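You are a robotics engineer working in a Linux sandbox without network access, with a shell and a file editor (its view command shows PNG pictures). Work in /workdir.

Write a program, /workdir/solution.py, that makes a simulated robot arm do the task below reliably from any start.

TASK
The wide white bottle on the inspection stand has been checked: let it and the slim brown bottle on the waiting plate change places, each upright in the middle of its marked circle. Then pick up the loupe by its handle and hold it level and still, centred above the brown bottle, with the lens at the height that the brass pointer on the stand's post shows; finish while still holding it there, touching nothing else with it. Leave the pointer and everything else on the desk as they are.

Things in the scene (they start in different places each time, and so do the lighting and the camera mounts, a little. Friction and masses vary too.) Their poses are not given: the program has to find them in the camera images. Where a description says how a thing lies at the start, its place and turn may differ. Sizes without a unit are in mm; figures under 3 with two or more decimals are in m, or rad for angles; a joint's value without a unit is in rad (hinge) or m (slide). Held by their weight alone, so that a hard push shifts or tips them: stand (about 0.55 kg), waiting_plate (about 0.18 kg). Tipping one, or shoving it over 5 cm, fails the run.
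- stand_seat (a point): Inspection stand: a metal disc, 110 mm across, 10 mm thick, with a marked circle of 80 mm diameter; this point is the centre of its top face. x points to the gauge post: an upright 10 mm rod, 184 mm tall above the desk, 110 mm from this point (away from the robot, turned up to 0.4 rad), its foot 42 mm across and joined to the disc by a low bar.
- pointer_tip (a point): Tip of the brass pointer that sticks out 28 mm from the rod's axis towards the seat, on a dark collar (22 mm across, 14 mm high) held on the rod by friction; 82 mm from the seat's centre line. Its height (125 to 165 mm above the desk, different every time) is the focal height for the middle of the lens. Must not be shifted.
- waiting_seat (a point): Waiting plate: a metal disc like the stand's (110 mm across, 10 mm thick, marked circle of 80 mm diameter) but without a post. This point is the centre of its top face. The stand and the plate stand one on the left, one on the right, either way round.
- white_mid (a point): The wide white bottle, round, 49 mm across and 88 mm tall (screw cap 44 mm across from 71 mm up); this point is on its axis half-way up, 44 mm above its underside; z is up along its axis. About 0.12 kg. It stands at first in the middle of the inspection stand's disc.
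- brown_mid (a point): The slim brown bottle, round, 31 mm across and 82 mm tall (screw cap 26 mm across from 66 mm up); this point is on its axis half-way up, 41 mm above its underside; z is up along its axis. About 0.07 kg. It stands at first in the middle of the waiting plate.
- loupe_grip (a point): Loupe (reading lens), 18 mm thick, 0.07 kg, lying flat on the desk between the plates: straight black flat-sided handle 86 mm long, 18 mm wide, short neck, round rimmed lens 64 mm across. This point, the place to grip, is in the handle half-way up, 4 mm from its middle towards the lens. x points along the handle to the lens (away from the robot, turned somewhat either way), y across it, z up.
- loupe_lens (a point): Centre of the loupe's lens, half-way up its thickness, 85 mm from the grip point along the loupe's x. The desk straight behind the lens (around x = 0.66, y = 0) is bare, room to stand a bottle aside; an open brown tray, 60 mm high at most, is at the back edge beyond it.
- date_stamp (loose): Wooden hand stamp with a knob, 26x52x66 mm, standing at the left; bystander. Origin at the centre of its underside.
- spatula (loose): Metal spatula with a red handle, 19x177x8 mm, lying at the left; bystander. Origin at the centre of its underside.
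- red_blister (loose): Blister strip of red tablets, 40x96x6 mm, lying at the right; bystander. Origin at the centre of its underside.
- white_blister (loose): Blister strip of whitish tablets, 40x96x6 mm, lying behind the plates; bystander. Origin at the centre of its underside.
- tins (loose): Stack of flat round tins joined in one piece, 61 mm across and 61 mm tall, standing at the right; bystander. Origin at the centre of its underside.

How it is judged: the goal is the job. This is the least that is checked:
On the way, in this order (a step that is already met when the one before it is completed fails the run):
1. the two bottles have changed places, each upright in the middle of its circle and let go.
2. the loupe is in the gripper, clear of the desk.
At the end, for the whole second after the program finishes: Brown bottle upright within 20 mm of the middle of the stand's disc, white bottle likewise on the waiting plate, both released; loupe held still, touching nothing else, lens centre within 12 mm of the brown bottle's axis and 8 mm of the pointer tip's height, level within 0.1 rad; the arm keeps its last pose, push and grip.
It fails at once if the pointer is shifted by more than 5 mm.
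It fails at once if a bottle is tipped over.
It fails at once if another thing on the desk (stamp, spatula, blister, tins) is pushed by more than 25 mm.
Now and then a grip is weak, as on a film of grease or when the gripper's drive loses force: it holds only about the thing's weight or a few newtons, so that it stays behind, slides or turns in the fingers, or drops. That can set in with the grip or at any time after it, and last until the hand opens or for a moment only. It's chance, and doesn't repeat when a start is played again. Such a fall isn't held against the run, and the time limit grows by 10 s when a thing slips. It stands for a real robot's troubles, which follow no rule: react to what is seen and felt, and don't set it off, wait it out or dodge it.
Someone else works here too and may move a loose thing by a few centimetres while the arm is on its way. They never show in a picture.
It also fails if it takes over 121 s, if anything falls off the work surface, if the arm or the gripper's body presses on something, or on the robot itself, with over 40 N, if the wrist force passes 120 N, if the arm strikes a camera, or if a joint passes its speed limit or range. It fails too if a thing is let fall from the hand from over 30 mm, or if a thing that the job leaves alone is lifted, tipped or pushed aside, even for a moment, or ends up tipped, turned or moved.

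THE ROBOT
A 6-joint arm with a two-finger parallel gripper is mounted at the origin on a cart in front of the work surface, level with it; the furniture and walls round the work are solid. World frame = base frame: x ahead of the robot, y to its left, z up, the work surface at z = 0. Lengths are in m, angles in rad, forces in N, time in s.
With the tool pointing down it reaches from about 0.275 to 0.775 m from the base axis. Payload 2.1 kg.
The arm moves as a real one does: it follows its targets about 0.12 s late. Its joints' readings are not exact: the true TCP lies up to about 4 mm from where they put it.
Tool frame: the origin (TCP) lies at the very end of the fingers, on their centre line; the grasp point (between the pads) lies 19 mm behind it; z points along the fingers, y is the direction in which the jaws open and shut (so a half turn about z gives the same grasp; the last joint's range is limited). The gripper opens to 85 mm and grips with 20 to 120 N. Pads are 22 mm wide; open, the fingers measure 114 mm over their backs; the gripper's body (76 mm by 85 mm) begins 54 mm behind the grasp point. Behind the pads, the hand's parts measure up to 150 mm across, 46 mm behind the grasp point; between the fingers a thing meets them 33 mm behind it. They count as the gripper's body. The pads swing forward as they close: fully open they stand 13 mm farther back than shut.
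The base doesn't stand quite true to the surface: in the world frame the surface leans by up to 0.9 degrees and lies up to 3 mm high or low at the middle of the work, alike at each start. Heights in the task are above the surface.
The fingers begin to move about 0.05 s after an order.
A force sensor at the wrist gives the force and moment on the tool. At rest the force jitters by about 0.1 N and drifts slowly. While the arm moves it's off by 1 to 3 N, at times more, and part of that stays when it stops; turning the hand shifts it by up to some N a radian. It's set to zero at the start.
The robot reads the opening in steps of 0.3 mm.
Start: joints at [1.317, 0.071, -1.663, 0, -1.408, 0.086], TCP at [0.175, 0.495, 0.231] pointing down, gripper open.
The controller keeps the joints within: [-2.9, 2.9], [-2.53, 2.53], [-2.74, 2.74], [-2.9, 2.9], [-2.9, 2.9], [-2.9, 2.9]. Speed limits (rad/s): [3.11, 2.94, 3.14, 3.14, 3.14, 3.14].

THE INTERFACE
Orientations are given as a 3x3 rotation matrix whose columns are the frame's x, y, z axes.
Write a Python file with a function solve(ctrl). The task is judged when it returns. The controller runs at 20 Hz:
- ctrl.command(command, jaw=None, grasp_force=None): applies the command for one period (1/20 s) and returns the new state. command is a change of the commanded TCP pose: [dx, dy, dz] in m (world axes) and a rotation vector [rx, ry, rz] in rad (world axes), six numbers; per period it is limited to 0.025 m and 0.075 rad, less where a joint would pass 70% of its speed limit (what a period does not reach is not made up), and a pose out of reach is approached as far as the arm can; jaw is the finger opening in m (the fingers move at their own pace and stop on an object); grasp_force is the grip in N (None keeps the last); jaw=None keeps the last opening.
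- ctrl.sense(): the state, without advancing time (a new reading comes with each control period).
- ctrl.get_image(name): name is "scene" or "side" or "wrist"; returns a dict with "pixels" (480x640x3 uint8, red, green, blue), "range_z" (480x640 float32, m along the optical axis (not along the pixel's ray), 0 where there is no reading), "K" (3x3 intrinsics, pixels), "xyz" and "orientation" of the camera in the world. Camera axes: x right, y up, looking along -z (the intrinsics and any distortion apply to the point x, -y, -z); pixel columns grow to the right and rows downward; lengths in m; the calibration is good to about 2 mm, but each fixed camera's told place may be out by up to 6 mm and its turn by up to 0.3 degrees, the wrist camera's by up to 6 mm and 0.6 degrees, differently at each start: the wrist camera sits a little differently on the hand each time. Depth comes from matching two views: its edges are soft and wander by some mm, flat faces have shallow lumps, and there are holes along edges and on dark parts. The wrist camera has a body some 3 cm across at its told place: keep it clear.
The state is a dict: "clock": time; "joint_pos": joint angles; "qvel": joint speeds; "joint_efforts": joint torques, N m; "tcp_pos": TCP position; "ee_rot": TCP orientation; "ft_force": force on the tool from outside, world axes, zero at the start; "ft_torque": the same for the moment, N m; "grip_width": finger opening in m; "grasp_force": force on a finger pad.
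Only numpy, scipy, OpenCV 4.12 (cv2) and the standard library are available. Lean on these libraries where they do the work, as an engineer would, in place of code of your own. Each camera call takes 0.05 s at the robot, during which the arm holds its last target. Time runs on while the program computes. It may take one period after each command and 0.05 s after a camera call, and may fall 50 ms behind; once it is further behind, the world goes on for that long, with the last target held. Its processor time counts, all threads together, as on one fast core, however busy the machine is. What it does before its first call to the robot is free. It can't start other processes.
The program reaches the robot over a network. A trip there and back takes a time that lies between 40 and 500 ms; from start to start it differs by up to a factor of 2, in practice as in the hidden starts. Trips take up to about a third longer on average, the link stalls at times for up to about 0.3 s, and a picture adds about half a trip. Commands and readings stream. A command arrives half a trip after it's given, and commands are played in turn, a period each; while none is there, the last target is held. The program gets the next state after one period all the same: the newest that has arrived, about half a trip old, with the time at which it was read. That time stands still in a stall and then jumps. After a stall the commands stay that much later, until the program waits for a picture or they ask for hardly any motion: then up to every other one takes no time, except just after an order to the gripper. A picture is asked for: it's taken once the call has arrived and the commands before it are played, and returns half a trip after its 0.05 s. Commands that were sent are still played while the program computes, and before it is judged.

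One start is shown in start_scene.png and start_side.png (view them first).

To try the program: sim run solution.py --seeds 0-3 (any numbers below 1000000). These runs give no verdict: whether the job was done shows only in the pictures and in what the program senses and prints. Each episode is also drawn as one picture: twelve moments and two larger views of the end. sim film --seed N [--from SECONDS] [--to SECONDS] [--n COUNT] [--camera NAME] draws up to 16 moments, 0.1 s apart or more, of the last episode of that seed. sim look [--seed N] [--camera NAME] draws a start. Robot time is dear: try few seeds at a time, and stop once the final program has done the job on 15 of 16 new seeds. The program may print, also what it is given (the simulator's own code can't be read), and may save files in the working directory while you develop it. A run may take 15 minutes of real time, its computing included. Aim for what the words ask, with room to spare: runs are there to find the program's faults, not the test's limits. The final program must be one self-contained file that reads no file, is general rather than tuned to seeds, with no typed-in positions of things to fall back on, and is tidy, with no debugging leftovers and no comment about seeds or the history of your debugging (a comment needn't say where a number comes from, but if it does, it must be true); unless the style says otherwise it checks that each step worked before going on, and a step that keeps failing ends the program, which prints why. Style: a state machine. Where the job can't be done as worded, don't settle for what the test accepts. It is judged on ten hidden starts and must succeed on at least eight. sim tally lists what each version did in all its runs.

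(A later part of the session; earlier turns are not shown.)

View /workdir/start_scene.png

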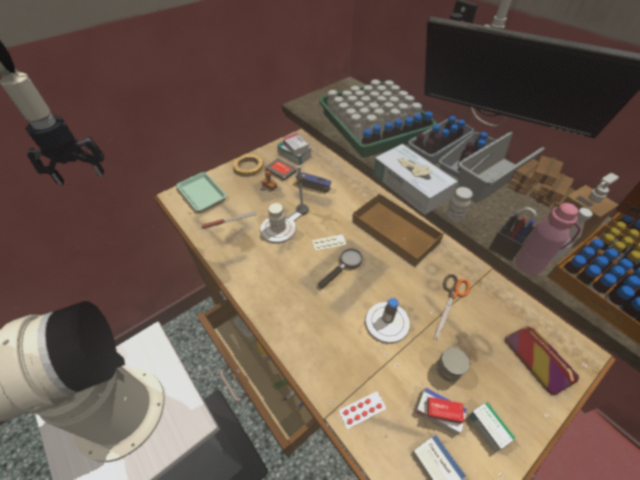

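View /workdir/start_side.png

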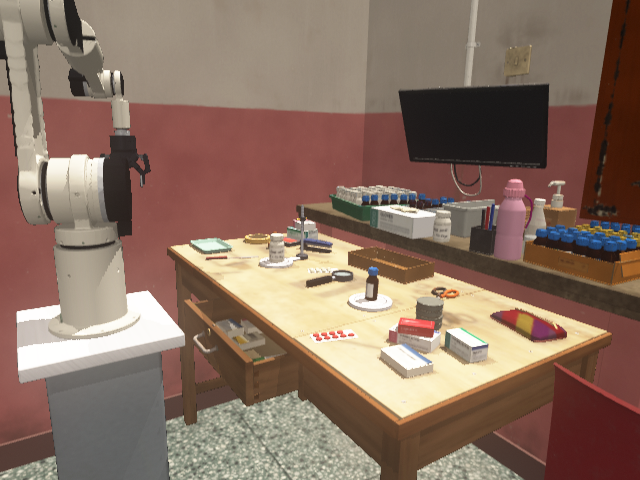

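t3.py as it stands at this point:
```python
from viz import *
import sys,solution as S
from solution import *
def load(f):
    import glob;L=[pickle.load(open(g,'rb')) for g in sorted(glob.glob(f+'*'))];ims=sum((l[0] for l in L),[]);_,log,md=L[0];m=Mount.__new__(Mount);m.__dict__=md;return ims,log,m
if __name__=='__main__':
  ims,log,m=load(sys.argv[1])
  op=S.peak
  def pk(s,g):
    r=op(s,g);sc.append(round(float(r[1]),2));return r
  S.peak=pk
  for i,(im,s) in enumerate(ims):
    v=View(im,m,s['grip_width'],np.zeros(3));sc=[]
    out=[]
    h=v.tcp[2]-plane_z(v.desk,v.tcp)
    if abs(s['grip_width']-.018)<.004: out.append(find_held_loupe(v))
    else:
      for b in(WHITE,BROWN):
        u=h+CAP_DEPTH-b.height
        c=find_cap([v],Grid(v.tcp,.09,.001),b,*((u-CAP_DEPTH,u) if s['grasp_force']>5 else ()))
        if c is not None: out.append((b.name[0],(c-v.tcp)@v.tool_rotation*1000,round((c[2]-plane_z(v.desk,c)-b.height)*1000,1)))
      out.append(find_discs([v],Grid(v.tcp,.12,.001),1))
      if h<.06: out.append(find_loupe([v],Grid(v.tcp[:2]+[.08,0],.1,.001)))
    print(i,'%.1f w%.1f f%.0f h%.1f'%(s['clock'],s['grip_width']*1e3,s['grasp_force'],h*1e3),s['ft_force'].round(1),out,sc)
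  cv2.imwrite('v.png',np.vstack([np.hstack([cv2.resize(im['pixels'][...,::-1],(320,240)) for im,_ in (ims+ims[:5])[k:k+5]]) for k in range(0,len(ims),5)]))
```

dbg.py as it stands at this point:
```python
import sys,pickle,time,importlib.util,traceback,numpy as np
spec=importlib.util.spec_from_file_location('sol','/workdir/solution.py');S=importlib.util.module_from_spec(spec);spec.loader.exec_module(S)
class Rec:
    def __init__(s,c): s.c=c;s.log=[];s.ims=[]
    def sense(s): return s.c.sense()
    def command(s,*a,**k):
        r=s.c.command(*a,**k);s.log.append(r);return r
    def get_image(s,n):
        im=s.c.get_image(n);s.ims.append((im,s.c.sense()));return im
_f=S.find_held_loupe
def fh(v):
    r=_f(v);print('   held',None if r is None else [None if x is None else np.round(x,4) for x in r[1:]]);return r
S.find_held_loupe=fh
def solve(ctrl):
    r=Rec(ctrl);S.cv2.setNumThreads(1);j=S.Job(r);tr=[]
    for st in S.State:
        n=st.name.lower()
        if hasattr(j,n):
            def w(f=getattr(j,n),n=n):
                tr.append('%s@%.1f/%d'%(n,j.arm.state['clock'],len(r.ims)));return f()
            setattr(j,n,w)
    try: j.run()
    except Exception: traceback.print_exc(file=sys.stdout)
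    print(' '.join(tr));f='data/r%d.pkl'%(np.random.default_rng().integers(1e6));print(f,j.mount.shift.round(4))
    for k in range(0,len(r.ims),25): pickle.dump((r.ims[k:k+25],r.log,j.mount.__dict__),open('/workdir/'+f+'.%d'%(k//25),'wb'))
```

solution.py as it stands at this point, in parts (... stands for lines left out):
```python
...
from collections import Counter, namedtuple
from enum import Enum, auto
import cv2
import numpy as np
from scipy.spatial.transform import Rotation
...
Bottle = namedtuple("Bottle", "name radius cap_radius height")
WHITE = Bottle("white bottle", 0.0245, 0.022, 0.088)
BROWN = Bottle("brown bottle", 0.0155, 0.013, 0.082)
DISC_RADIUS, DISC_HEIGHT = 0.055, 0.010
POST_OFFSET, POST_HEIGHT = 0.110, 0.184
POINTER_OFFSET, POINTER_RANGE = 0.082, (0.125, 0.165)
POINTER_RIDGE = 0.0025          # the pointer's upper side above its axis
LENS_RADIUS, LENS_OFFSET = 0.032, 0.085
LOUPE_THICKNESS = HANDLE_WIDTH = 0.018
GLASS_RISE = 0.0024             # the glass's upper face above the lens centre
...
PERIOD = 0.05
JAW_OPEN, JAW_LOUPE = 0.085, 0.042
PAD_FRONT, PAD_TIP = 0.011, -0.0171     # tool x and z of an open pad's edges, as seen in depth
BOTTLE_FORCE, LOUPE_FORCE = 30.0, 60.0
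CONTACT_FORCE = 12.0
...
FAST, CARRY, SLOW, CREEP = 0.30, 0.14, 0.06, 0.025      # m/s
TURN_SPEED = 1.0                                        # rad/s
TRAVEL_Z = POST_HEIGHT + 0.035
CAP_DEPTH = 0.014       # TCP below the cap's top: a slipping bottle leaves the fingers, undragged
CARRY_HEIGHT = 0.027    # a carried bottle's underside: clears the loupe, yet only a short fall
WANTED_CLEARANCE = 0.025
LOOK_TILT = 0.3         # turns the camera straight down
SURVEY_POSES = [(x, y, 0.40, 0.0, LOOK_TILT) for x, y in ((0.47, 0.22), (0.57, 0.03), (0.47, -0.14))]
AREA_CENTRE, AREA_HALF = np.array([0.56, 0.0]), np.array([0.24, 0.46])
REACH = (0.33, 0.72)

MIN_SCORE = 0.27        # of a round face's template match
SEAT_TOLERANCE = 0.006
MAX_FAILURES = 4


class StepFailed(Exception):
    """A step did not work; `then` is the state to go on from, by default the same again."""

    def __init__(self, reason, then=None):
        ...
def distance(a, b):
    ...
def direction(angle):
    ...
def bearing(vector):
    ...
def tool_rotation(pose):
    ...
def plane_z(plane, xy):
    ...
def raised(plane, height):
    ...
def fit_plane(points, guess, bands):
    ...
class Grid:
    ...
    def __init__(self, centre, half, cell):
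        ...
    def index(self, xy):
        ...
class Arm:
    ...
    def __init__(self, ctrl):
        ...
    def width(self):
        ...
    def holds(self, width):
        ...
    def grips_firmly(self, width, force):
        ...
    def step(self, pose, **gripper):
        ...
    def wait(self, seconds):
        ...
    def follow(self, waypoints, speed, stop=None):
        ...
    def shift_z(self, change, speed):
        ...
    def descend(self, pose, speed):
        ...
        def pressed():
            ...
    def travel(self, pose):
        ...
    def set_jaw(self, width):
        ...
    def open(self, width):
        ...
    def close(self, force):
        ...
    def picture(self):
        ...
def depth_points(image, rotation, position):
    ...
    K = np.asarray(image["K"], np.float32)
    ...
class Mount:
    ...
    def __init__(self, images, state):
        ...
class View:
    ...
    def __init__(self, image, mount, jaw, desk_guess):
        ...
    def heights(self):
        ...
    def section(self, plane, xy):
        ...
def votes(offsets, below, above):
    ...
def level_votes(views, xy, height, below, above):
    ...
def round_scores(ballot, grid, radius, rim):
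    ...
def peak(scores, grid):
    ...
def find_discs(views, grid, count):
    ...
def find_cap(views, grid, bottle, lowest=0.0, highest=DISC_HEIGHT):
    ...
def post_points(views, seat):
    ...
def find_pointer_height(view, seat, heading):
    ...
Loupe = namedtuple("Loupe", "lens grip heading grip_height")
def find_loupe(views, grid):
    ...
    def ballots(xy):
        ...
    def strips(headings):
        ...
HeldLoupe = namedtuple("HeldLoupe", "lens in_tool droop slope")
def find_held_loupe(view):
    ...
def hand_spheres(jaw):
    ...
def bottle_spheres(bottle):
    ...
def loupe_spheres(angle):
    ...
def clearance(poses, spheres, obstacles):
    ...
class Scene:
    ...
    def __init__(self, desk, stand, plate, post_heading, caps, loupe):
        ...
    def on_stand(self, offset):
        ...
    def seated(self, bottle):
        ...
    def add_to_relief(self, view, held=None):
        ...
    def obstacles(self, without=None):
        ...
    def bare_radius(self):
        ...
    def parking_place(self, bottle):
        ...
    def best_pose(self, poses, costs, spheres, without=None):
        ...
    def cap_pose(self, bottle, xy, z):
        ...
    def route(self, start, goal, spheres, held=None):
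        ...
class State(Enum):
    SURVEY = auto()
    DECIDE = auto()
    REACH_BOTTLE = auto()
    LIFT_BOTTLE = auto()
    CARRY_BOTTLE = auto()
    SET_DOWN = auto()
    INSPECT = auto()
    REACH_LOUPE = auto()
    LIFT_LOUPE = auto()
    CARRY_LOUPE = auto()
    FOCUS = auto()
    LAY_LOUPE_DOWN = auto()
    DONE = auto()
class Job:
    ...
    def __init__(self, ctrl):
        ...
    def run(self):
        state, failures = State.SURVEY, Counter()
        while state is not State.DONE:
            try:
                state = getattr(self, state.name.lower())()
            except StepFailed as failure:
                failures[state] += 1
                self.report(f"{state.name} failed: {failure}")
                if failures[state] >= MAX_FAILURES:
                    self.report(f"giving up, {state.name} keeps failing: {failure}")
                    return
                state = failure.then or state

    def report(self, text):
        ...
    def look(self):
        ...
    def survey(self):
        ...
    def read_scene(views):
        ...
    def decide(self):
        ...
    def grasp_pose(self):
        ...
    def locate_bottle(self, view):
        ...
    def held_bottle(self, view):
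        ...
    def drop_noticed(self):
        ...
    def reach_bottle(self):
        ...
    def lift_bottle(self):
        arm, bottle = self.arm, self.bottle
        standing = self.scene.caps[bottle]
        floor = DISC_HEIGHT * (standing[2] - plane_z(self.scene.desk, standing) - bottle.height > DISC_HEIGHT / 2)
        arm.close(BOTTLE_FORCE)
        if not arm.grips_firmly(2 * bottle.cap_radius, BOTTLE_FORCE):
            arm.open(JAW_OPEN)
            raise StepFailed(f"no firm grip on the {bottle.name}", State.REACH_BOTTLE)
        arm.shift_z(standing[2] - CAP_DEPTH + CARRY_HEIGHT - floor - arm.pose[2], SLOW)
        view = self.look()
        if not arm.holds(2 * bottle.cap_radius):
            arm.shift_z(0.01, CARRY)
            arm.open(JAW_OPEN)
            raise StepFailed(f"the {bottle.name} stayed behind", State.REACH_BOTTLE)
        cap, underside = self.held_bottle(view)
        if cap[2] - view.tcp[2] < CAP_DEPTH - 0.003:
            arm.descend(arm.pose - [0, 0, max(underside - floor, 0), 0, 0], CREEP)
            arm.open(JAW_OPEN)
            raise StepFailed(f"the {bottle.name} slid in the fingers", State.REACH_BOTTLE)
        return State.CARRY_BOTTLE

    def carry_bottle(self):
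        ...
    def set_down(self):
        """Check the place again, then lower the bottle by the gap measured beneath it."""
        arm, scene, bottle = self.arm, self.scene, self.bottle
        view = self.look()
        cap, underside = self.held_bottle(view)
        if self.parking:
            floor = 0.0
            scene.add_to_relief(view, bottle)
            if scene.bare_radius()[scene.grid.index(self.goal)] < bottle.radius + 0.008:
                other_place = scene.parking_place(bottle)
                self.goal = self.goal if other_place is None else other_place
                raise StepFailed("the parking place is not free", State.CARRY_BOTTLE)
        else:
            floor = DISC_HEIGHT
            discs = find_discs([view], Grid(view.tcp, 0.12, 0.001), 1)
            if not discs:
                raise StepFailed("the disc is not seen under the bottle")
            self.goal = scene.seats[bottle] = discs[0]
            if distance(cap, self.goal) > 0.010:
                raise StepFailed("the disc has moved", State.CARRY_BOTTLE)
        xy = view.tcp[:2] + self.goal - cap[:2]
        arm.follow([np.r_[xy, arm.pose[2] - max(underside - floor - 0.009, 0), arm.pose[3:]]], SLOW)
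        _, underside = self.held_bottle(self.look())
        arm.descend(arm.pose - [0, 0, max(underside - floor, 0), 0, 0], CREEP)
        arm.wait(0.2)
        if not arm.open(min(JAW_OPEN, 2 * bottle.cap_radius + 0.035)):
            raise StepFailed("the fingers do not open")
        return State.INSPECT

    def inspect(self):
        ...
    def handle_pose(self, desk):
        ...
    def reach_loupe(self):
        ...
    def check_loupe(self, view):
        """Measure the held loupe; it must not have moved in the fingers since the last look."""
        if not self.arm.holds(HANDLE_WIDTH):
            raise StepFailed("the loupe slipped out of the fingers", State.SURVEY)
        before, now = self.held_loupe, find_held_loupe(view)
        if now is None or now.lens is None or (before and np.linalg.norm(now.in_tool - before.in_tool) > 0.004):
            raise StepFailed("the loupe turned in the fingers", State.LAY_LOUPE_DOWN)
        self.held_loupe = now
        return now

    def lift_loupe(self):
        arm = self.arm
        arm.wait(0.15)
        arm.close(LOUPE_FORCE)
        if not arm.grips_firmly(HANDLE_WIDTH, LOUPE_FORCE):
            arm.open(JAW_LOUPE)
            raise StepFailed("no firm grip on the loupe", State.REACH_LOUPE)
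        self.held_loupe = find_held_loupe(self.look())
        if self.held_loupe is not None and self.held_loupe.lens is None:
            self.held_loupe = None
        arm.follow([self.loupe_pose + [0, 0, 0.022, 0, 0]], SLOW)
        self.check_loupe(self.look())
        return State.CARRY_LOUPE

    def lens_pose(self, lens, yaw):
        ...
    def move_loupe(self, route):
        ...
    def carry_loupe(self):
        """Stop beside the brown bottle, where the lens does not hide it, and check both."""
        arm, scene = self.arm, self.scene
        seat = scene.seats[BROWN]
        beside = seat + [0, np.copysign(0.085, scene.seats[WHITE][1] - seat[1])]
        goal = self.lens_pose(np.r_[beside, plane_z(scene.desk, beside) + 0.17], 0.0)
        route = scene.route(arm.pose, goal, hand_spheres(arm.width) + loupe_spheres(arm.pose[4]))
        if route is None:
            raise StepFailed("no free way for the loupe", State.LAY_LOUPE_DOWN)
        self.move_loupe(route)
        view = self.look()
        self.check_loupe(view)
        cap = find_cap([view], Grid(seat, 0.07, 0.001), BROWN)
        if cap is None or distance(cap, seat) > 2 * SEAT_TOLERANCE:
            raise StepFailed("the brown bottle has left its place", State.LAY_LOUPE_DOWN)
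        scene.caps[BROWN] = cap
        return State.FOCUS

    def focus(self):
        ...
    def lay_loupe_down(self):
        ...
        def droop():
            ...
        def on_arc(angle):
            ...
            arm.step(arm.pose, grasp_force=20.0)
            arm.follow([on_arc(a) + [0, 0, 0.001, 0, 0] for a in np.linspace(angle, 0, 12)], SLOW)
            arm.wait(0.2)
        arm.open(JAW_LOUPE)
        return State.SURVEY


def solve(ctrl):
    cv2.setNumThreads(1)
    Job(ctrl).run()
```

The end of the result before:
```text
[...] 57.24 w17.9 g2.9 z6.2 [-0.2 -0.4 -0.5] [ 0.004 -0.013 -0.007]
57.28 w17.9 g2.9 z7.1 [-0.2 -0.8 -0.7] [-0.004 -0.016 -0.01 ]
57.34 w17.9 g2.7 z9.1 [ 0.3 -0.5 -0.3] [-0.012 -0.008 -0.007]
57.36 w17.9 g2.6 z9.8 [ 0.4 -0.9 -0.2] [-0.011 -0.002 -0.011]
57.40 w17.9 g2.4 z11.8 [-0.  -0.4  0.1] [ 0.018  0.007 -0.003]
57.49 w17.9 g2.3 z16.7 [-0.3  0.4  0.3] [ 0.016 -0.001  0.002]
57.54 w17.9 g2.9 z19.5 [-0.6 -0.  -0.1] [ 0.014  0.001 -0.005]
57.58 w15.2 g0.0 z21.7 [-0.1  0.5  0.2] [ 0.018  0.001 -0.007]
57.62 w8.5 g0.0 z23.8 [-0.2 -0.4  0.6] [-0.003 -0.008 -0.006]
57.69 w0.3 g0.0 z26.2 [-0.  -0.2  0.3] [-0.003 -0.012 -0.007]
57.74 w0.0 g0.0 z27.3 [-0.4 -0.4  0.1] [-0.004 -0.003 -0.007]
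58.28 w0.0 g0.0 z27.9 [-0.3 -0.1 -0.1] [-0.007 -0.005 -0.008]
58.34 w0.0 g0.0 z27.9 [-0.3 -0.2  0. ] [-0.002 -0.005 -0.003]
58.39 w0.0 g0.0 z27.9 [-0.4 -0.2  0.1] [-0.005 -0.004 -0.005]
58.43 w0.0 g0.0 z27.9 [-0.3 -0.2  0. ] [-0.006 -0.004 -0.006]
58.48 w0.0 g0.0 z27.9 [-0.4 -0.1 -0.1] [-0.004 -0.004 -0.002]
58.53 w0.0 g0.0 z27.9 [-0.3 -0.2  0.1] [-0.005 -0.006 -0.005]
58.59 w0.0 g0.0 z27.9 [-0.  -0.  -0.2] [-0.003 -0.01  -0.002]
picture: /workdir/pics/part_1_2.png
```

```bash
cd /workdir; cat > ed.py <<'E'
s=open('solution.py').read()
def rep(a,b,n=1):
    global s
    assert s.count(a)==n,(a,s.count(a)); s=s.replace(a,b)
rep('''        if cap[2] - view.tcp[2] < CAP_DEPTH - 0.003:''','''        if cap[2] - view.tcp[2] < CAP_DEPTH - 0.003 or not arm.grips_firmly(2 * bottle.cap_radius, BOTTLE_FORCE):''')
rep('''f"the {bottle.name} slid in the fingers"''','''f"the grip on the {bottle.name} gave way"''')
rep('''        self.held_loupe = now
''','''        if not self.arm.grips_firmly(HANDLE_WIDTH, LOUPE_FORCE):
            raise StepFailed("the grip on the loupe has gone weak", State.LAY_LOUPE_DOWN)
        self.held_loupe = now
''')
rep('''        if not arm.grips_firmly(HANDLE_WIDTH, LOUPE_FORCE):
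            arm.open(JAW_LOUPE)
            raise StepFailed("no firm grip on the loupe", State.REACH_LOUPE)
        self.held_loupe = find_held_loupe(self.look())
        if self.held_loupe is not None and self.held_loupe.lens is None:
            self.held_loupe = None
''','''        lying = find_held_loupe(self.look())
        if not arm.grips_firmly(HANDLE_WIDTH, LOUPE_FORCE):
            arm.open(JAW_LOUPE)
            raise StepFailed("no firm grip on the loupe", State.REACH_LOUPE)
        self.held_loupe = lying if lying and lying.lens is not None else None
''')
open('solution.py','w').write(s)
s=open('dbg.py').read()
s=s.replace("def solve(ctrl):","""def events(log):
    out=[];held=False;weak=None
    for s in log:
        g,w,t=s['grasp_force'],s['grip_width'],s['clock']
        if not held and g>.3 and w>.005: held=True;t0=t;w0=w;out.append('[grip%.0f@%.1f'%(w*1e3,t));low=0
        elif held:
            if w>w0+.004 or w<w0-.006: held=False;out.append(('LOST' if w<w0 else 'open')+'+%.1f]'%(t-t0))
            elif g<15:
                low+=1
                if low==3: out.append('WEAK(%.1fN)+%.1f'%(g,t-t0-.1))
            else:
                if low>=3: out.append('back+%.1f'%(t-t0))
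                low=0
    return ' '.join(out)
def solve(ctrl):""").replace("    print(' '.join(tr));","    print(events(r.log));print(' '.join(tr));").replace("S.find_held_loupe=fh\n","")
open('dbg.py','w').write(s)
E
python3 ed.py; python3 -c "
from t3 import *
import dbg
for f in 'r692218 r106155 r302446 r22326 r455190'.split(): print(dbg.events(load('data/'+f+'.pkl')[1]))"; sim run dbg.py --seeds 5-10
```

```text
[grip43@9.1 open+7.1] [grip24@22.1 open+8.6] [grip43@36.4 open+7.5] [grip16@49.8
[grip43@11.7 open+6.7] [grip24@24.9 open+8.3] [grip43@39.1 open+7.7] [grip18@52.5 WEAK(5.4N)+0.3 back+0.8 open+1.0] [grip17@56.4 WEAK(4.2N)+1.1 back+1.5
[grip43@12.0 open+6.8] [grip26@25.0 WEAK(11.3N)+0.3 open+9.0] [grip45@40.3 open+7.5] [grip17@55.8 WEAK(3.2N)+0.3 LOST+1.8] [grip16@69.6
[grip43@11.5 open+7.1] [grip24@25.1 open+8.4] [grip43@39.8 open+7.3] [grip16@55.8
[grip43@12.0 open+6.6] [grip24@24.8 open+8.3] [grip43@38.8 open+7.1] [grip16@51.8
seed 5: ran (61.38 s, 0.79 s of it while the program computed)
  peaks (forces smoothed over 0.04 s; joint_speed as a share of its limit): {'wrist_N': 11.71, 'joint_speed': 0.35}
  printed:
     19.9 s  white bottle stood aside
     34.8 s  brown bottle stands 4.5 mm from the middle of its circle
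     34.8 s  pointer at 145.1 mm
     48.2 s  white bottle stands 1.8 mm from the middle of its circle
     59.9 s  done: lens 0.5 mm off the bottle's axis, -0.5 mm from the pointer's height, tilted 0.008 rad
    [grip45@10.8 open+7.3] [grip25@24.5 open+8.6] [grip43@39.3 open+7.3] [grip16@52.8
    survey@0.0/0 decide@6.3/3 reach_bottle@6.3/3 lift_bottle@10.2/5 carry_bottle@12.5/6 set_down@14.6/6 inspect@18.3/8 decide@19.9/9 reach_bottle@19.9/9 lift_bottle@23.7/11 carry_bottle@26.1/12 set_down@29.9/12 inspect@33.3/14 decide@34.8/15 reach_bottle@34.8/15 lift_bottle@38.7/17 carry_bottle@41.0/18 set_down@43.3/18 inspect@46.7/20 decide@48.2/21 reach_loupe@48.2/21 lift_loupe@52.1/22 carry_loupe@55.2/24 focus@58.2/25
    data/r113140.pkl [-0.0046 -0.0016 -0.0023]
seed 6: ran (58.1 s, 0.54 s of it while the program computed)
  peaks (forces smoothed over 0.04 s; joint_speed as a share of its limit): {'wrist_N': 10.98, 'joint_speed': 0.41}
  printed:
     19.4 s  white bottle stood aside
     33.5 s  brown bottle stands 1.6 mm from the middle of its circle
     33.5 s  pointer at 133.5 mm
     46.0 s  white bottle stands 2.3 mm from the middle of its circle
     56.6 s  done: lens 0.3 mm off the bottle's axis, +1.6 mm from the pointer's height, tilted 0.011 rad
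    [grip43@11.4 open+6.3] [grip24@23.8 open+8.0] [grip43@37.4 open+7.0] [grip17@50.1
    survey@0.0/0 decide@6.1/3 reach_bottle@6.1/3 lift_bottle@10.8/5 carry_bottle@12.9/6 set_down@14.4/6 inspect@17.9/8 decide@19.4/9 reach_bottle@19.4/9 lift_bottle@23.2/11 carry_bottle@25.3/12 set_down@28.8/12 inspect@32.0/14 decide@33.5/15 reach_bottle@33.5/15 lift_bottle@36.8/17 carry_bottle@39.0/18 set_down@41.4/18 inspect@44.6/20 decide@46.0/21 reach_loupe@46.0/21 lift_loupe@49.5/22 carry_loupe@52.3/24 focus@55.0/25
    data/r498840.pkl [-0.0005 -0.0022  0.0051]
seed 7: ran (67.53 s, 0.74 s of it while the program computed)
  peaks (forces smoothed over 0.04 s; joint_speed as a share of its limit): {'wrist_N': 13.55, 'joint_speed': 0.31}
  printed:
     14.0 s  LIFT_BOTTLE failed: the white bottle stayed behind
     26.3 s  white bottle stood aside
     40.6 s  brown bottle stands 2.1 mm from the middle of its circle
     40.6 s  pointer at 157.1 mm
     54.0 s  white bottle stands 1.6 mm from the middle of its circle
     65.9 s  done: lens 0.5 mm off the bottle's axis, +0.8 mm from the pointer's height, tilted 0.010 rad
    [grip43@11.1 WEAK(5.4N)+0.2 LOST+1.6] [grip5@12.7 WEAK(0.0N)+0.4 open+0.8] [grip43@17.4 open+7.1] [grip24@30.8 open+8.1] [grip43@45.2 open+7.1] [grip16@58.2
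    survey@0.0/0 decide@6.3/3 reach_bottle@6.3/3 lift_bottle@10.4/5 reach_bottle@14.0/6 lift_bottle@16.7/8 carry_bottle@19.0/9 set_down@21.1/9 inspect@24.7/11 decide@26.3/12 reach_bottle@26.3/12 lift_bottle@30.0/14 carry_bottle@32.3/15 set_down@35.5/15 inspect@39.0/17 decide@40.6/18 reach_bottle@40.6/18 lift_bottle@44.5/20 carry_bottle@46.9/21 set_down@48.9/21 inspect@52.4/23 decide@54.0/24 reach_loupe@54.0/24 lift_loupe@57.5/25 carry_loupe@60.5/27 focus@64.2/28
    data/r357321.pkl [-0.0004  0.0012  0.002 ]
seed 8: ran (69.72 s, 0.73 s of it while the program computed)
  peaks (forces smoothed over 0.04 s; joint_speed as a share of its limit): {'wrist_N': 11.83, 'joint_speed': 0.39}; upsets: ['loupe was moved 16 mm at 21.1 s']
  printed:
     14.5 s  LIFT_BOTTLE failed: the white bottle stayed behind
     26.1 s  white bottle stood aside
     41.2 s  brown bottle stands 1.0 mm from the middle of its circle
     41.2 s  pointer at 148.6 mm
     54.7 s  white bottle stands 1.8 mm from the middle of its circle
     68.2 s  done: lens 0.2 mm off the bottle's axis, +1.0 mm from the pointer's height, tilted 0.001 rad
    [grip43@11.7 WEAK(6.9N)+0.2 LOST+1.0] [grip43@17.8 open+6.6] [grip26@30.8 open+8.7] [grip43@45.5 open+7.6] [grip16@61.0
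    survey@0.0/0 decide@6.3/3 reach_bottle@6.3/3 lift_bottle@11.0/5 reach_bottle@14.5/6 lift_bottle@17.2/8 carry_bottle@19.3/9 set_down@21.1/9 inspect@24.6/11 decide@26.1/12 reach_bottle@26.1/12 lift_bottle@30.1/14 carry_bottle@32.4/15 set_down@36.4/15 inspect@39.6/17 decide@41.2/18 reach_bottle@41.2/18 lift_bottle@44.9/20 carry_bottle@47.2/21 set_down@50.0/21 inspect@53.2/23 decide@54.7/24 reach_loupe@54.7/24 lift_loupe@60.3/26 carry_loupe@63.4/28 focus@66.6/29
    data/r315462.pkl [0.0007 0.0018 0.0021]
seed 9: ran (59.74 s, 0.85 s of it while the program computed)
  peaks (forces smoothed over 0.04 s; joint_speed as a share of its limit): {'wrist_N': 11.2, 'joint_speed': 0.37}; upsets: ['loupe was moved 22 mm at 13.3 s']
  printed:
     19.2 s  white bottle stood aside
     33.6 s  brown bottle stands 5.6 mm from the middle of its circle
     33.6 s  pointer at 154.2 mm
     45.9 s  white bottle stands 2.7 mm from the middle of its circle
     58.2 s  done: lens 0.6 mm off the bottle's axis, -0.2 mm from the pointer's height, tilted 0.005 rad
    [grip43@10.9 open+6.6] [grip24@23.5 open+8.5] [grip45@37.7 open+6.7] [grip17@52.1
    survey@0.0/0 decide@6.1/3 reach_bottle@6.1/3 lift_bottle@10.3/5 carry_bottle@12.5/6 set_down@14.4/6 inspect@17.7/8 decide@19.2/9 reach_bottle@19.2/9 lift_bottle@22.8/11 carry_bottle@25.0/12 set_down@28.9/12 inspect@32.1/14 decide@33.6/15 reach_bottle@33.6/15 lift_bottle@37.1/17 carry_bottle@39.4/18 set_down@41.3/18 inspect@44.5/20 decide@45.9/21 reach_loupe@45.9/21 lift_loupe@51.5/23 carry_loupe@54.3/25 focus@56.6/26
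    data/r177355.pkl [-0.0002 -0.0027  0.0018]
seed 10: ran (60.89 s, 0.46 s of it while the program computed)
  peaks (forces smoothed over 0.04 s; joint_speed as a share of its limit): {'wrist_N': 11.63, 'joint_speed': 0.31}
  printed:
     20.5 s  white bottle stood aside
     34.9 s  brown bottle stands 3.0 mm from the middle of its circle
     34.9 s  pointer at 154.9 mm
     48.3 s  white bottle stands 2.9 mm from the middle of its circle
     59.4 s  done: lens 0.2 mm off the bottle's axis, +1.9 mm from the pointer's height, tilted 0.008 rad
    [grip43@11.3 open+7.5] [grip24@24.8 open+8.5] [grip43@39.5 open+7.2] [grip17@52.5
    survey@0.0/0 decide@6.4/3 reach_bottle@6.4/3 lift_bottle@10.7/5 carry_bottle@12.8/6 set_down@15.5/6 inspect@19.0/8 decide@20.5/9 reach_bottle@20.5/9 lift_bottle@24.0/11 carry_bottle@26.3/12 set_down@30.0/12 inspect@33.4/14 decide@34.9/15 reach_bottle@34.9/15 lift_bottle@38.9/17 carry_bottle@41.3/18 set_down@43.4/18 inspect@46.8/20 decide@48.3/21 reach_loupe@48.3/21 lift_loupe@51.9/22 carry_loupe@54.9/24 focus@57.7/25
    data/r658412.pkl [ 0.0029  0.0034 -0.0023]
seed 5 drawn, picture: /workdir/pics/film_19_5.png
seed 6 drawn, picture: /workdir/pics/film_19_6.png
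seed 7 drawn, picture: /workdir/pics/film_19_7.png
seed 8 drawn, picture: /workdir/pics/film_19_8.png
seed 9 drawn, picture: /workdir/pics/film_19_9.png
seed 10 drawn, picture: /workdir/pics/film_19_10.png
6 run
```

```bash
cd /workdir; cat > t5.py <<'E'
from t3 import *
o=[]
for f in 'r177355 r113140 r658412 r22326'.split():
    ims,log,m=load('data/'+f+'.pkl');print(f)
    for i in (12,13,14,18,19,20,len(ims)-2):
        im,s=ims[i];v=View(im,m,s['grip_width'],np.zeros(3));b=WHITE if i in(18,19,20) else BROWN
        u=v.tcp[2]-plane_z(v.desk,v.tcp)+CAP_DEPTH-b.height
        c=find_cap([v],Grid(v.tcp,.16,.001),b,*((u-CAP_DEPTH,u) if i in(12,13,18,19) else ()));d=find_discs([v],Grid(v.tcp,.2,.001),1)
        print(i,c,d,v.tcp,(c[:2]-d[0])*1e3 if d and c is not None else '')
        if i in(13,14,20): o.append(im['pixels'][...,::-1])
cv2.imwrite('v.png',np.vstack([np.hstack(o[:3]),np.hstack(o[3:6])]))
E
python3 t5.py
```

View /workdir/v.png

```text
r177355
12 [ 0.586  -0.2263  0.1083] [array([ 0.5837, -0.231 ])] [ 0.5847 -0.2288  0.0946] [2.3333 4.75  ]
13 [ 0.5837 -0.2316  0.1019] [array([ 0.5838, -0.231 ])] [ 0.5823 -0.2335  0.0883] [-0.0758 -0.6414]
14 [ 0.5818 -0.2346  0.0929] [array([ 0.5852, -0.2301])] [ 0.5837 -0.2306  0.2177] [-3.375 -4.5  ]
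18 [0.5974 0.1401 0.1177] [array([0.5943, 0.1396])] [0.597  0.14   0.1041] [3.0542 0.4583]
19 [0.5944 0.1396 0.1107] [array([0.5944, 0.1401])] [0.5939 0.1396 0.097 ] [ 0.  -0.5]
20 [0.5934 0.1393 0.1018] [array([0.5952, 0.1413])] [0.5942 0.1398 0.2178] [-1.75 -2.  ]
25 [ 0.5818 -0.2331  0.0933] [array([ 0.5838, -0.2305])] [ 0.4995 -0.1442  0.1675] [-2.     -2.5833]
r113140
12 [ 0.4759 -0.1065  0.1078] [array([ 0.4753, -0.1093])] [ 0.474  -0.1076  0.0941] [0.5788 2.7106]
13 [ 0.4738 -0.1107  0.1019] [array([ 0.4747, -0.1097])] [ 0.4732 -0.1102  0.0883] [-0.9167 -1.    ]
14 [ 0.4747 -0.1124  0.0932] [array([ 0.4758, -0.1081])] [ 0.4753 -0.1091  0.2185] [-1.1071 -4.3214]
18 [0.5357 0.3471 0.1207] [array([0.5325, 0.3461])] [0.5345 0.3466 0.1071] [3.25 1.  ]
19 [0.5327 0.3458 0.1117] [array([0.5326, 0.3462])] [0.5311 0.3457 0.0981] [ 0.0833 -0.3333]
20 [0.5306 0.3467 0.1031] [array([0.5322, 0.3475])] [0.5324 0.3461 0.2179] [-1.5857 -0.7571]
24 [ 0.4716 -0.1095  0.0929] [array([ 0.4744, -0.1093])] [ 0.3898 -0.0225  0.1693] [-2.85 -0.2 ]
r658412
12 [0.4863 0.1295 0.1142] [array([0.4846, 0.1263])] [0.4856 0.1278 0.1015] [1.6667 3.25  ]
13 [0.4843 0.1262 0.1045] [array([0.4848, 0.1259])] [0.4838 0.1244 0.0917] [-0.5343  0.3284]
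14 [0.4822 0.1257 0.0954] [array([0.4846, 0.1274])] [0.4841 0.1259 0.2187] [-2.4286 -1.7143]
18 [ 0.4539 -0.295   0.1132] [array([ 0.451 , -0.3014])] [ 0.4528 -0.296   0.1004] [2.9154 6.4385]
19 [ 0.4508 -0.3014  0.1071] [array([ 0.4519, -0.3019])] [ 0.4496 -0.3025  0.0944] [-1.1667  0.5   ]
20 [ 0.4486 -0.3013  0.0984] [array([ 0.4514, -0.3005])] [ 0.4507 -0.3012  0.2187] [-2.75 -0.75]
24 [0.483  0.1219 0.0958] [] [0.3985 0.0424 0.1716] 
r22326
12 [ 0.4854 -0.212   0.1053] [array([ 0.4846, -0.2181])] [ 0.4838 -0.2137  0.0917] [0.7909 6.0364]
13 [ 0.4841 -0.2192  0.1005] [array([ 0.4848, -0.2182])] [ 0.4828 -0.2197  0.0869] [-0.7077 -1.0231]
14 [ 0.4828 -0.2182  0.0918] [array([ 0.4855, -0.2175])] [ 0.4845 -0.2177  0.2178] [-2.7222 -0.6944]
18 [0.4827 0.1906 0.1186] [array([0.4816, 0.1879])] [0.4819 0.1899 0.105 ] [1.0595 2.7143]
19 [0.4819 0.1877 0.1092] [array([0.4817, 0.1878])] [0.4807 0.1873 0.0956] [ 0.2273 -0.0909]
20 [0.4801 0.1892 0.1007] [array([0.4821, 0.1891])] [0.4816 0.1876 0.218 ] [-2.      0.1429]
25 [ 0.4811 -0.218   0.0908] [array([ 0.4843, -0.2172])] [ 0.4001 -0.1318  0.166 ] [-3.2    -0.8143]
```

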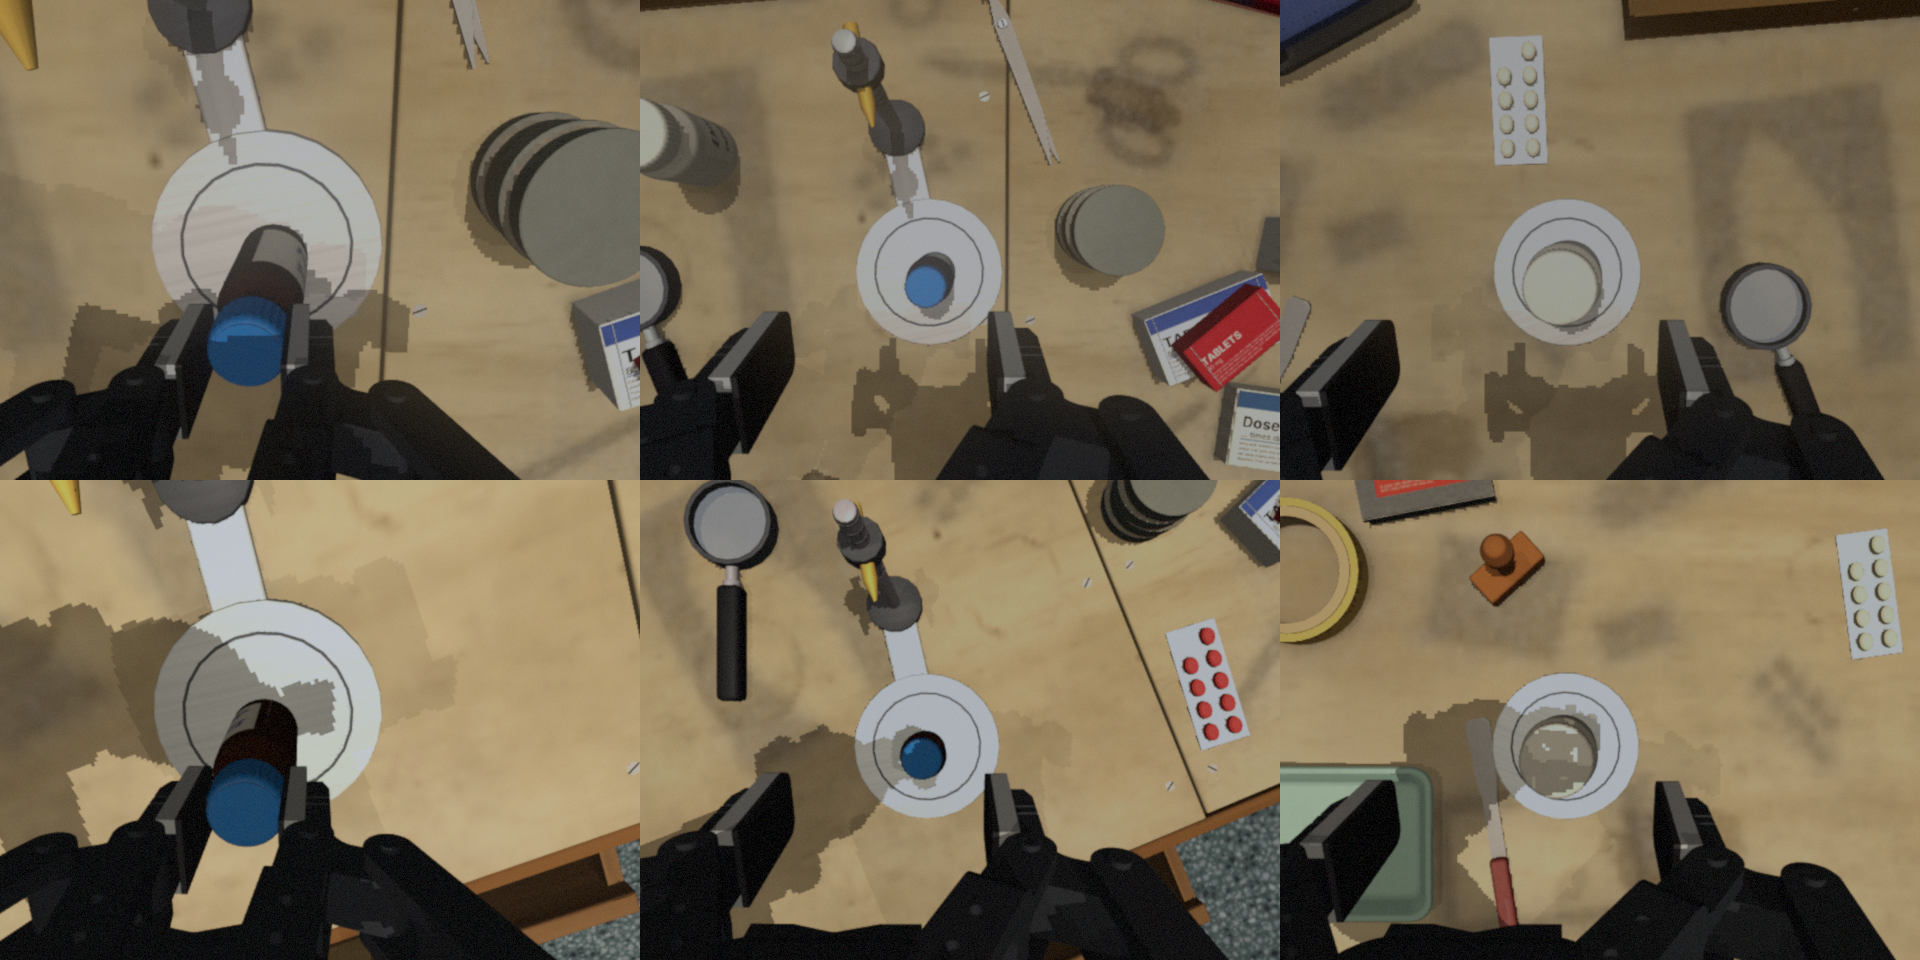

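```bash
cd /workdir; cat > ed.py <<'E'
s=open('solution.py').read()
def rep(a,b,n=1):
    global s
    assert s.count(a)==n,(a,s.count(a)); s=s.replace(a,b)
rep("SEAT_TOLERANCE = 0.006","SEAT_TOLERANCE = 0.008")
rep("if distance(cap, self.goal) > 0.010:","if distance(cap, self.goal) > 0.015:")
rep("distance(cap, seat) > 2 * SEAT_TOLERANCE","distance(cap, seat) > 1.5 * SEAT_TOLERANCE")
rep('''                state = getattr(self, state.name.lower())()
''','''                following = getattr(self, state.name.lower())()
                failures[state], state = 0, following
''')
open('solution.py','w').write(s)
E
python3 ed.py
mk(){ python3 - "$1" "$2" <<'E'
import sys
s=open('/workdir/dbg.py').read()
s=s.replace("        r=s.c.command(*a,**k);","""        s.n+=1
        if FAULTS and s.state==FAULTS[0][0] and s.visits[s.state]==FAULTS[0][1] and s.n==FAULTS[0][2]:
            f=FAULTS.pop(0);k['jaw']=s.log[-1]['grip_width']+f[3];s.back=f[4];print('   inject',f,s.log[-1]['clock'])
        elif s.back>0:
            s.back-=1
            if 'jaw' in k:s.back=0
            elif s.back==0:k['jaw']=0.0
        r=s.c.command(*a,**k);""").replace("s.c=c;","s.c=c;s.n=0;s.back=0;s.state='';s.visits=S.Counter();")
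s=s.replace("tr.append(","r.n=0;r.state=n;r.visits[n]+=1;tr.append(").replace("class Rec:","FAULTS=%s\nclass Rec:"%sys.argv[2])
open('/workdir/'+sys.argv[1],'w').write(s)
E
}
declare -f mk > mk.sh
mk fa.py "[('carry_bottle',2,35,.004,5),('carry_loupe',1,22,.006,6)]"
mk fb.py "[('carry_bottle',1,20,.004,5),('carry_loupe',1,25,.0012,10)]"
sim run fa.py --seeds 11-12; sim run fb.py --seeds 13-14
```

```text
seed 11: ran (52.49 s, 1.15 s of it while the program computed)
  peaks (forces smoothed over 0.04 s; joint_speed as a share of its limit): {'wrist_N': 13.12, 'joint_speed': 0.35}
  printed:
     20.7 s  white bottle stood aside
       inject ('carry_bottle', 2, 35, 0.004, 5) 28.5167
     29.4 s  CARRY_BOTTLE failed: the brown bottle slipped out of the fingers
     35.8 s  SURVEY failed: the brown bottle is not standing upright anywhere
     40.8 s  SURVEY failed: the brown bottle is not standing upright anywhere
     45.8 s  SURVEY failed: the brown bottle is not standing upright anywhere
     50.8 s  SURVEY failed: the brown bottle is not standing upright anywhere
     50.8 s  giving up, SURVEY keeps failing: the brown bottle is not standing upright anywhere
    [grip43@11.7 open+7.2] [grip24@25.2 open+3.7]
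    survey@0.0/0 decide@6.5/3 reach_bottle@6.5/3 lift_bottle@11.1/5 carry_bottle@13.4/6 set_down@15.3/6 inspect@19.1/8 decide@20.7/9 reach_bottle@20.7/9 lift_bottle@24.5/11 carry_bottle@26.8/12 survey@29.4/12 survey@35.8/15 survey@40.8/18 survey@45.8/21
    data/r658163.pkl [ 0.0044 -0.0015 -0.0014]
seed 12: ran (85.0 s, 1.07 s of it while the program computed)
  peaks (forces smoothed over 0.04 s; joint_speed as a share of its limit): {'wrist_N': 11.27, 'joint_speed': 0.36}
  printed:
     18.9 s  white bottle stood aside
       inject ('carry_bottle', 2, 35, 0.004, 5) 26.4083
     27.1 s  CARRY_BOTTLE failed: the brown bottle slipped out of the fingers
     46.5 s  brown bottle stands 2.2 mm from the middle of its circle
     46.5 s  pointer at 163.0 mm
     59.2 s  white bottle stands 1.1 mm from the middle of its circle
       inject ('carry_loupe', 1, 22, 0.006, 6) 66.7167
     67.5 s  CARRY_LOUPE failed: the loupe slipped out of the fingers
     83.5 s  done: lens 0.5 mm off the bottle's axis, -1.7 mm from the pointer's height, tilted 0.011 rad
    [grip43@10.5 open+6.8] [grip24@23.2 open+3.5] [grip24@38.1 open+6.8] [grip43@50.6 open+7.0] [grip16@63.6 open+3.5] [grip16@77.7
    survey@0.0/0 decide@6.1/3 reach_bottle@6.1/3 lift_bottle@9.9/5 carry_bottle@11.9/6 set_down@14.1/6 inspect@17.4/8 decide@18.9/9 reach_bottle@18.9/9 lift_bottle@22.6/11 carry_bottle@24.7/12 survey@27.1/12 decide@33.3/15 reach_bottle@33.3/15 lift_bottle@37.5/17 carry_bottle@39.8/18 set_down@42.0/18 inspect@45.1/20 decide@46.5/21 reach_bottle@46.5/21 lift_bottle@50.1/23 carry_bottle@52.3/24 set_down@54.7/24 inspect@57.8/26 decide@59.2/27 reach_loupe@59.2/27 lift_loupe@63.0/28 carry_loupe@65.7/30 survey@67.5/30 decide@73.0/33 reach_loupe@73.0/33 lift_loupe@77.0/34 carry_loupe@79.8/36 focus@81.9/37
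    data/r947733.pkl [-0.0024  0.0004  0.0034]
seed 11 drawn, picture: /workdir/pics/film_21_11.png
seed 12 drawn, picture: /workdir/pics/film_21_12.png
2 run
seed 13: ran (82.88 s, 1.55 s of it while the program computed)
  peaks (forces smoothed over 0.04 s; joint_speed as a share of its limit): {'wrist_N': 34.69, 'joint_speed': 0.32}; upsets: ['loupe was moved 32 mm at 8.0 s']
  printed:
       inject ('carry_bottle', 1, 20, 0.004, 5) 13.0833
     13.8 s  CARRY_BOTTLE failed: the white bottle slipped out of the fingers
     34.6 s  brown bottle stands 4.0 mm from the middle of its circle
     34.6 s  pointer at 130.3 mm
     47.8 s  white bottle stands 1.5 mm from the middle of its circle
       inject ('carry_loupe', 1, 25, 0.0012, 10) 55.5917
     58.2 s  FOCUS failed: the loupe turned in the fingers
     81.3 s  done: lens 0.5 mm off the bottle's axis, -1.2 mm from the pointer's height, tilted 0.003 rad
    [grip43@10.6 WEAK(0.0N)+2.8 LOST+3.1] [grip24@24.5 open+8.4] [grip43@38.5 open+7.6] [grip16@52.2 WEAK(12.5N)+3.8 back+4.5 open+12.0] [grip17@75.2
    survey@0.0/0 decide@6.2/3 reach_bottle@6.2/3 lift_bottle@10.1/5 carry_bottle@12.1/6 survey@13.8/6 decide@19.7/9 reach_bottle@19.7/9 lift_bottle@23.7/11 carry_bottle@25.9/12 set_down@29.7/12 inspect@33.1/14 decide@34.6/15 reach_bottle@34.6/15 lift_bottle@37.9/17 carry_bottle@40.1/18 set_down@43.0/18 inspect@46.3/20 decide@47.8/21 reach_loupe@47.8/21 lift_loupe@51.5/22 carry_loupe@54.4/24 focus@56.6/25 lay_loupe_down@58.2/26 survey@64.2/28 decide@70.6/31 reach_loupe@70.6/31 lift_loupe@74.6/32 carry_loupe@77.5/34 focus@79.6/35
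    data/r661297.pkl [-0.0002 -0.0032  0.0023]
seed 14: ran (83.58 s, 1.16 s of it while the program computed)
  peaks (forces smoothed over 0.04 s; joint_speed as a share of its limit): {'wrist_N': 10.03, 'joint_speed': 0.42}
  printed:
       inject ('carry_bottle', 1, 20, 0.004, 5) 13.2917
     14.1 s  CARRY_BOTTLE failed: the white bottle slipped out of the fingers
     34.3 s  brown bottle stands 2.7 mm from the middle of its circle
     34.3 s  pointer at 151.3 mm
     47.5 s  white bottle stands 2.5 mm from the middle of its circle
       inject ('carry_loupe', 1, 25, 0.0012, 10) 55.3917
     57.2 s  CARRY_LOUPE failed: the loupe turned in the fingers
     82.0 s  done: lens 0.7 mm off the bottle's axis, -1.4 mm from the pointer's height, tilted 0.006 rad
    [grip43@10.8 WEAK(0.0N)+2.9 LOST+3.2] [grip24@24.7 open+8.0] [grip43@38.2 open+7.6] [grip16@51.8 WEAK(12.7N)+4.1 back+4.5 open+11.3] [grip16@74.6
    survey@0.0/0 decide@6.3/3 reach_bottle@6.3/3 lift_bottle@10.2/5 carry_bottle@12.4/6 survey@14.1/6 decide@20.1/9 reach_bottle@20.1/9 lift_bottle@23.9/11 carry_bottle@26.2/12 set_down@29.5/12 inspect@32.8/14 decide@34.3/15 reach_bottle@34.3/15 lift_bottle@37.6/17 carry_bottle@40.0/18 set_down@42.7/18 inspect@46.0/20 decide@47.5/21 reach_loupe@47.5/21 lift_loupe@51.2/22 carry_loupe@54.2/24 lay_loupe_down@57.2/25 survey@63.2/27 decide@69.7/30 reach_loupe@69.7/30 lift_loupe@74.0/31 carry_loupe@76.9/33 focus@80.3/34
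    data/r588965.pkl [ 0.002  -0.002   0.0018]
seed 13 drawn, picture: /workdir/pics/film_23_13.png
seed 14 drawn, picture: /workdir/pics/film_23_14.png
2 run
```

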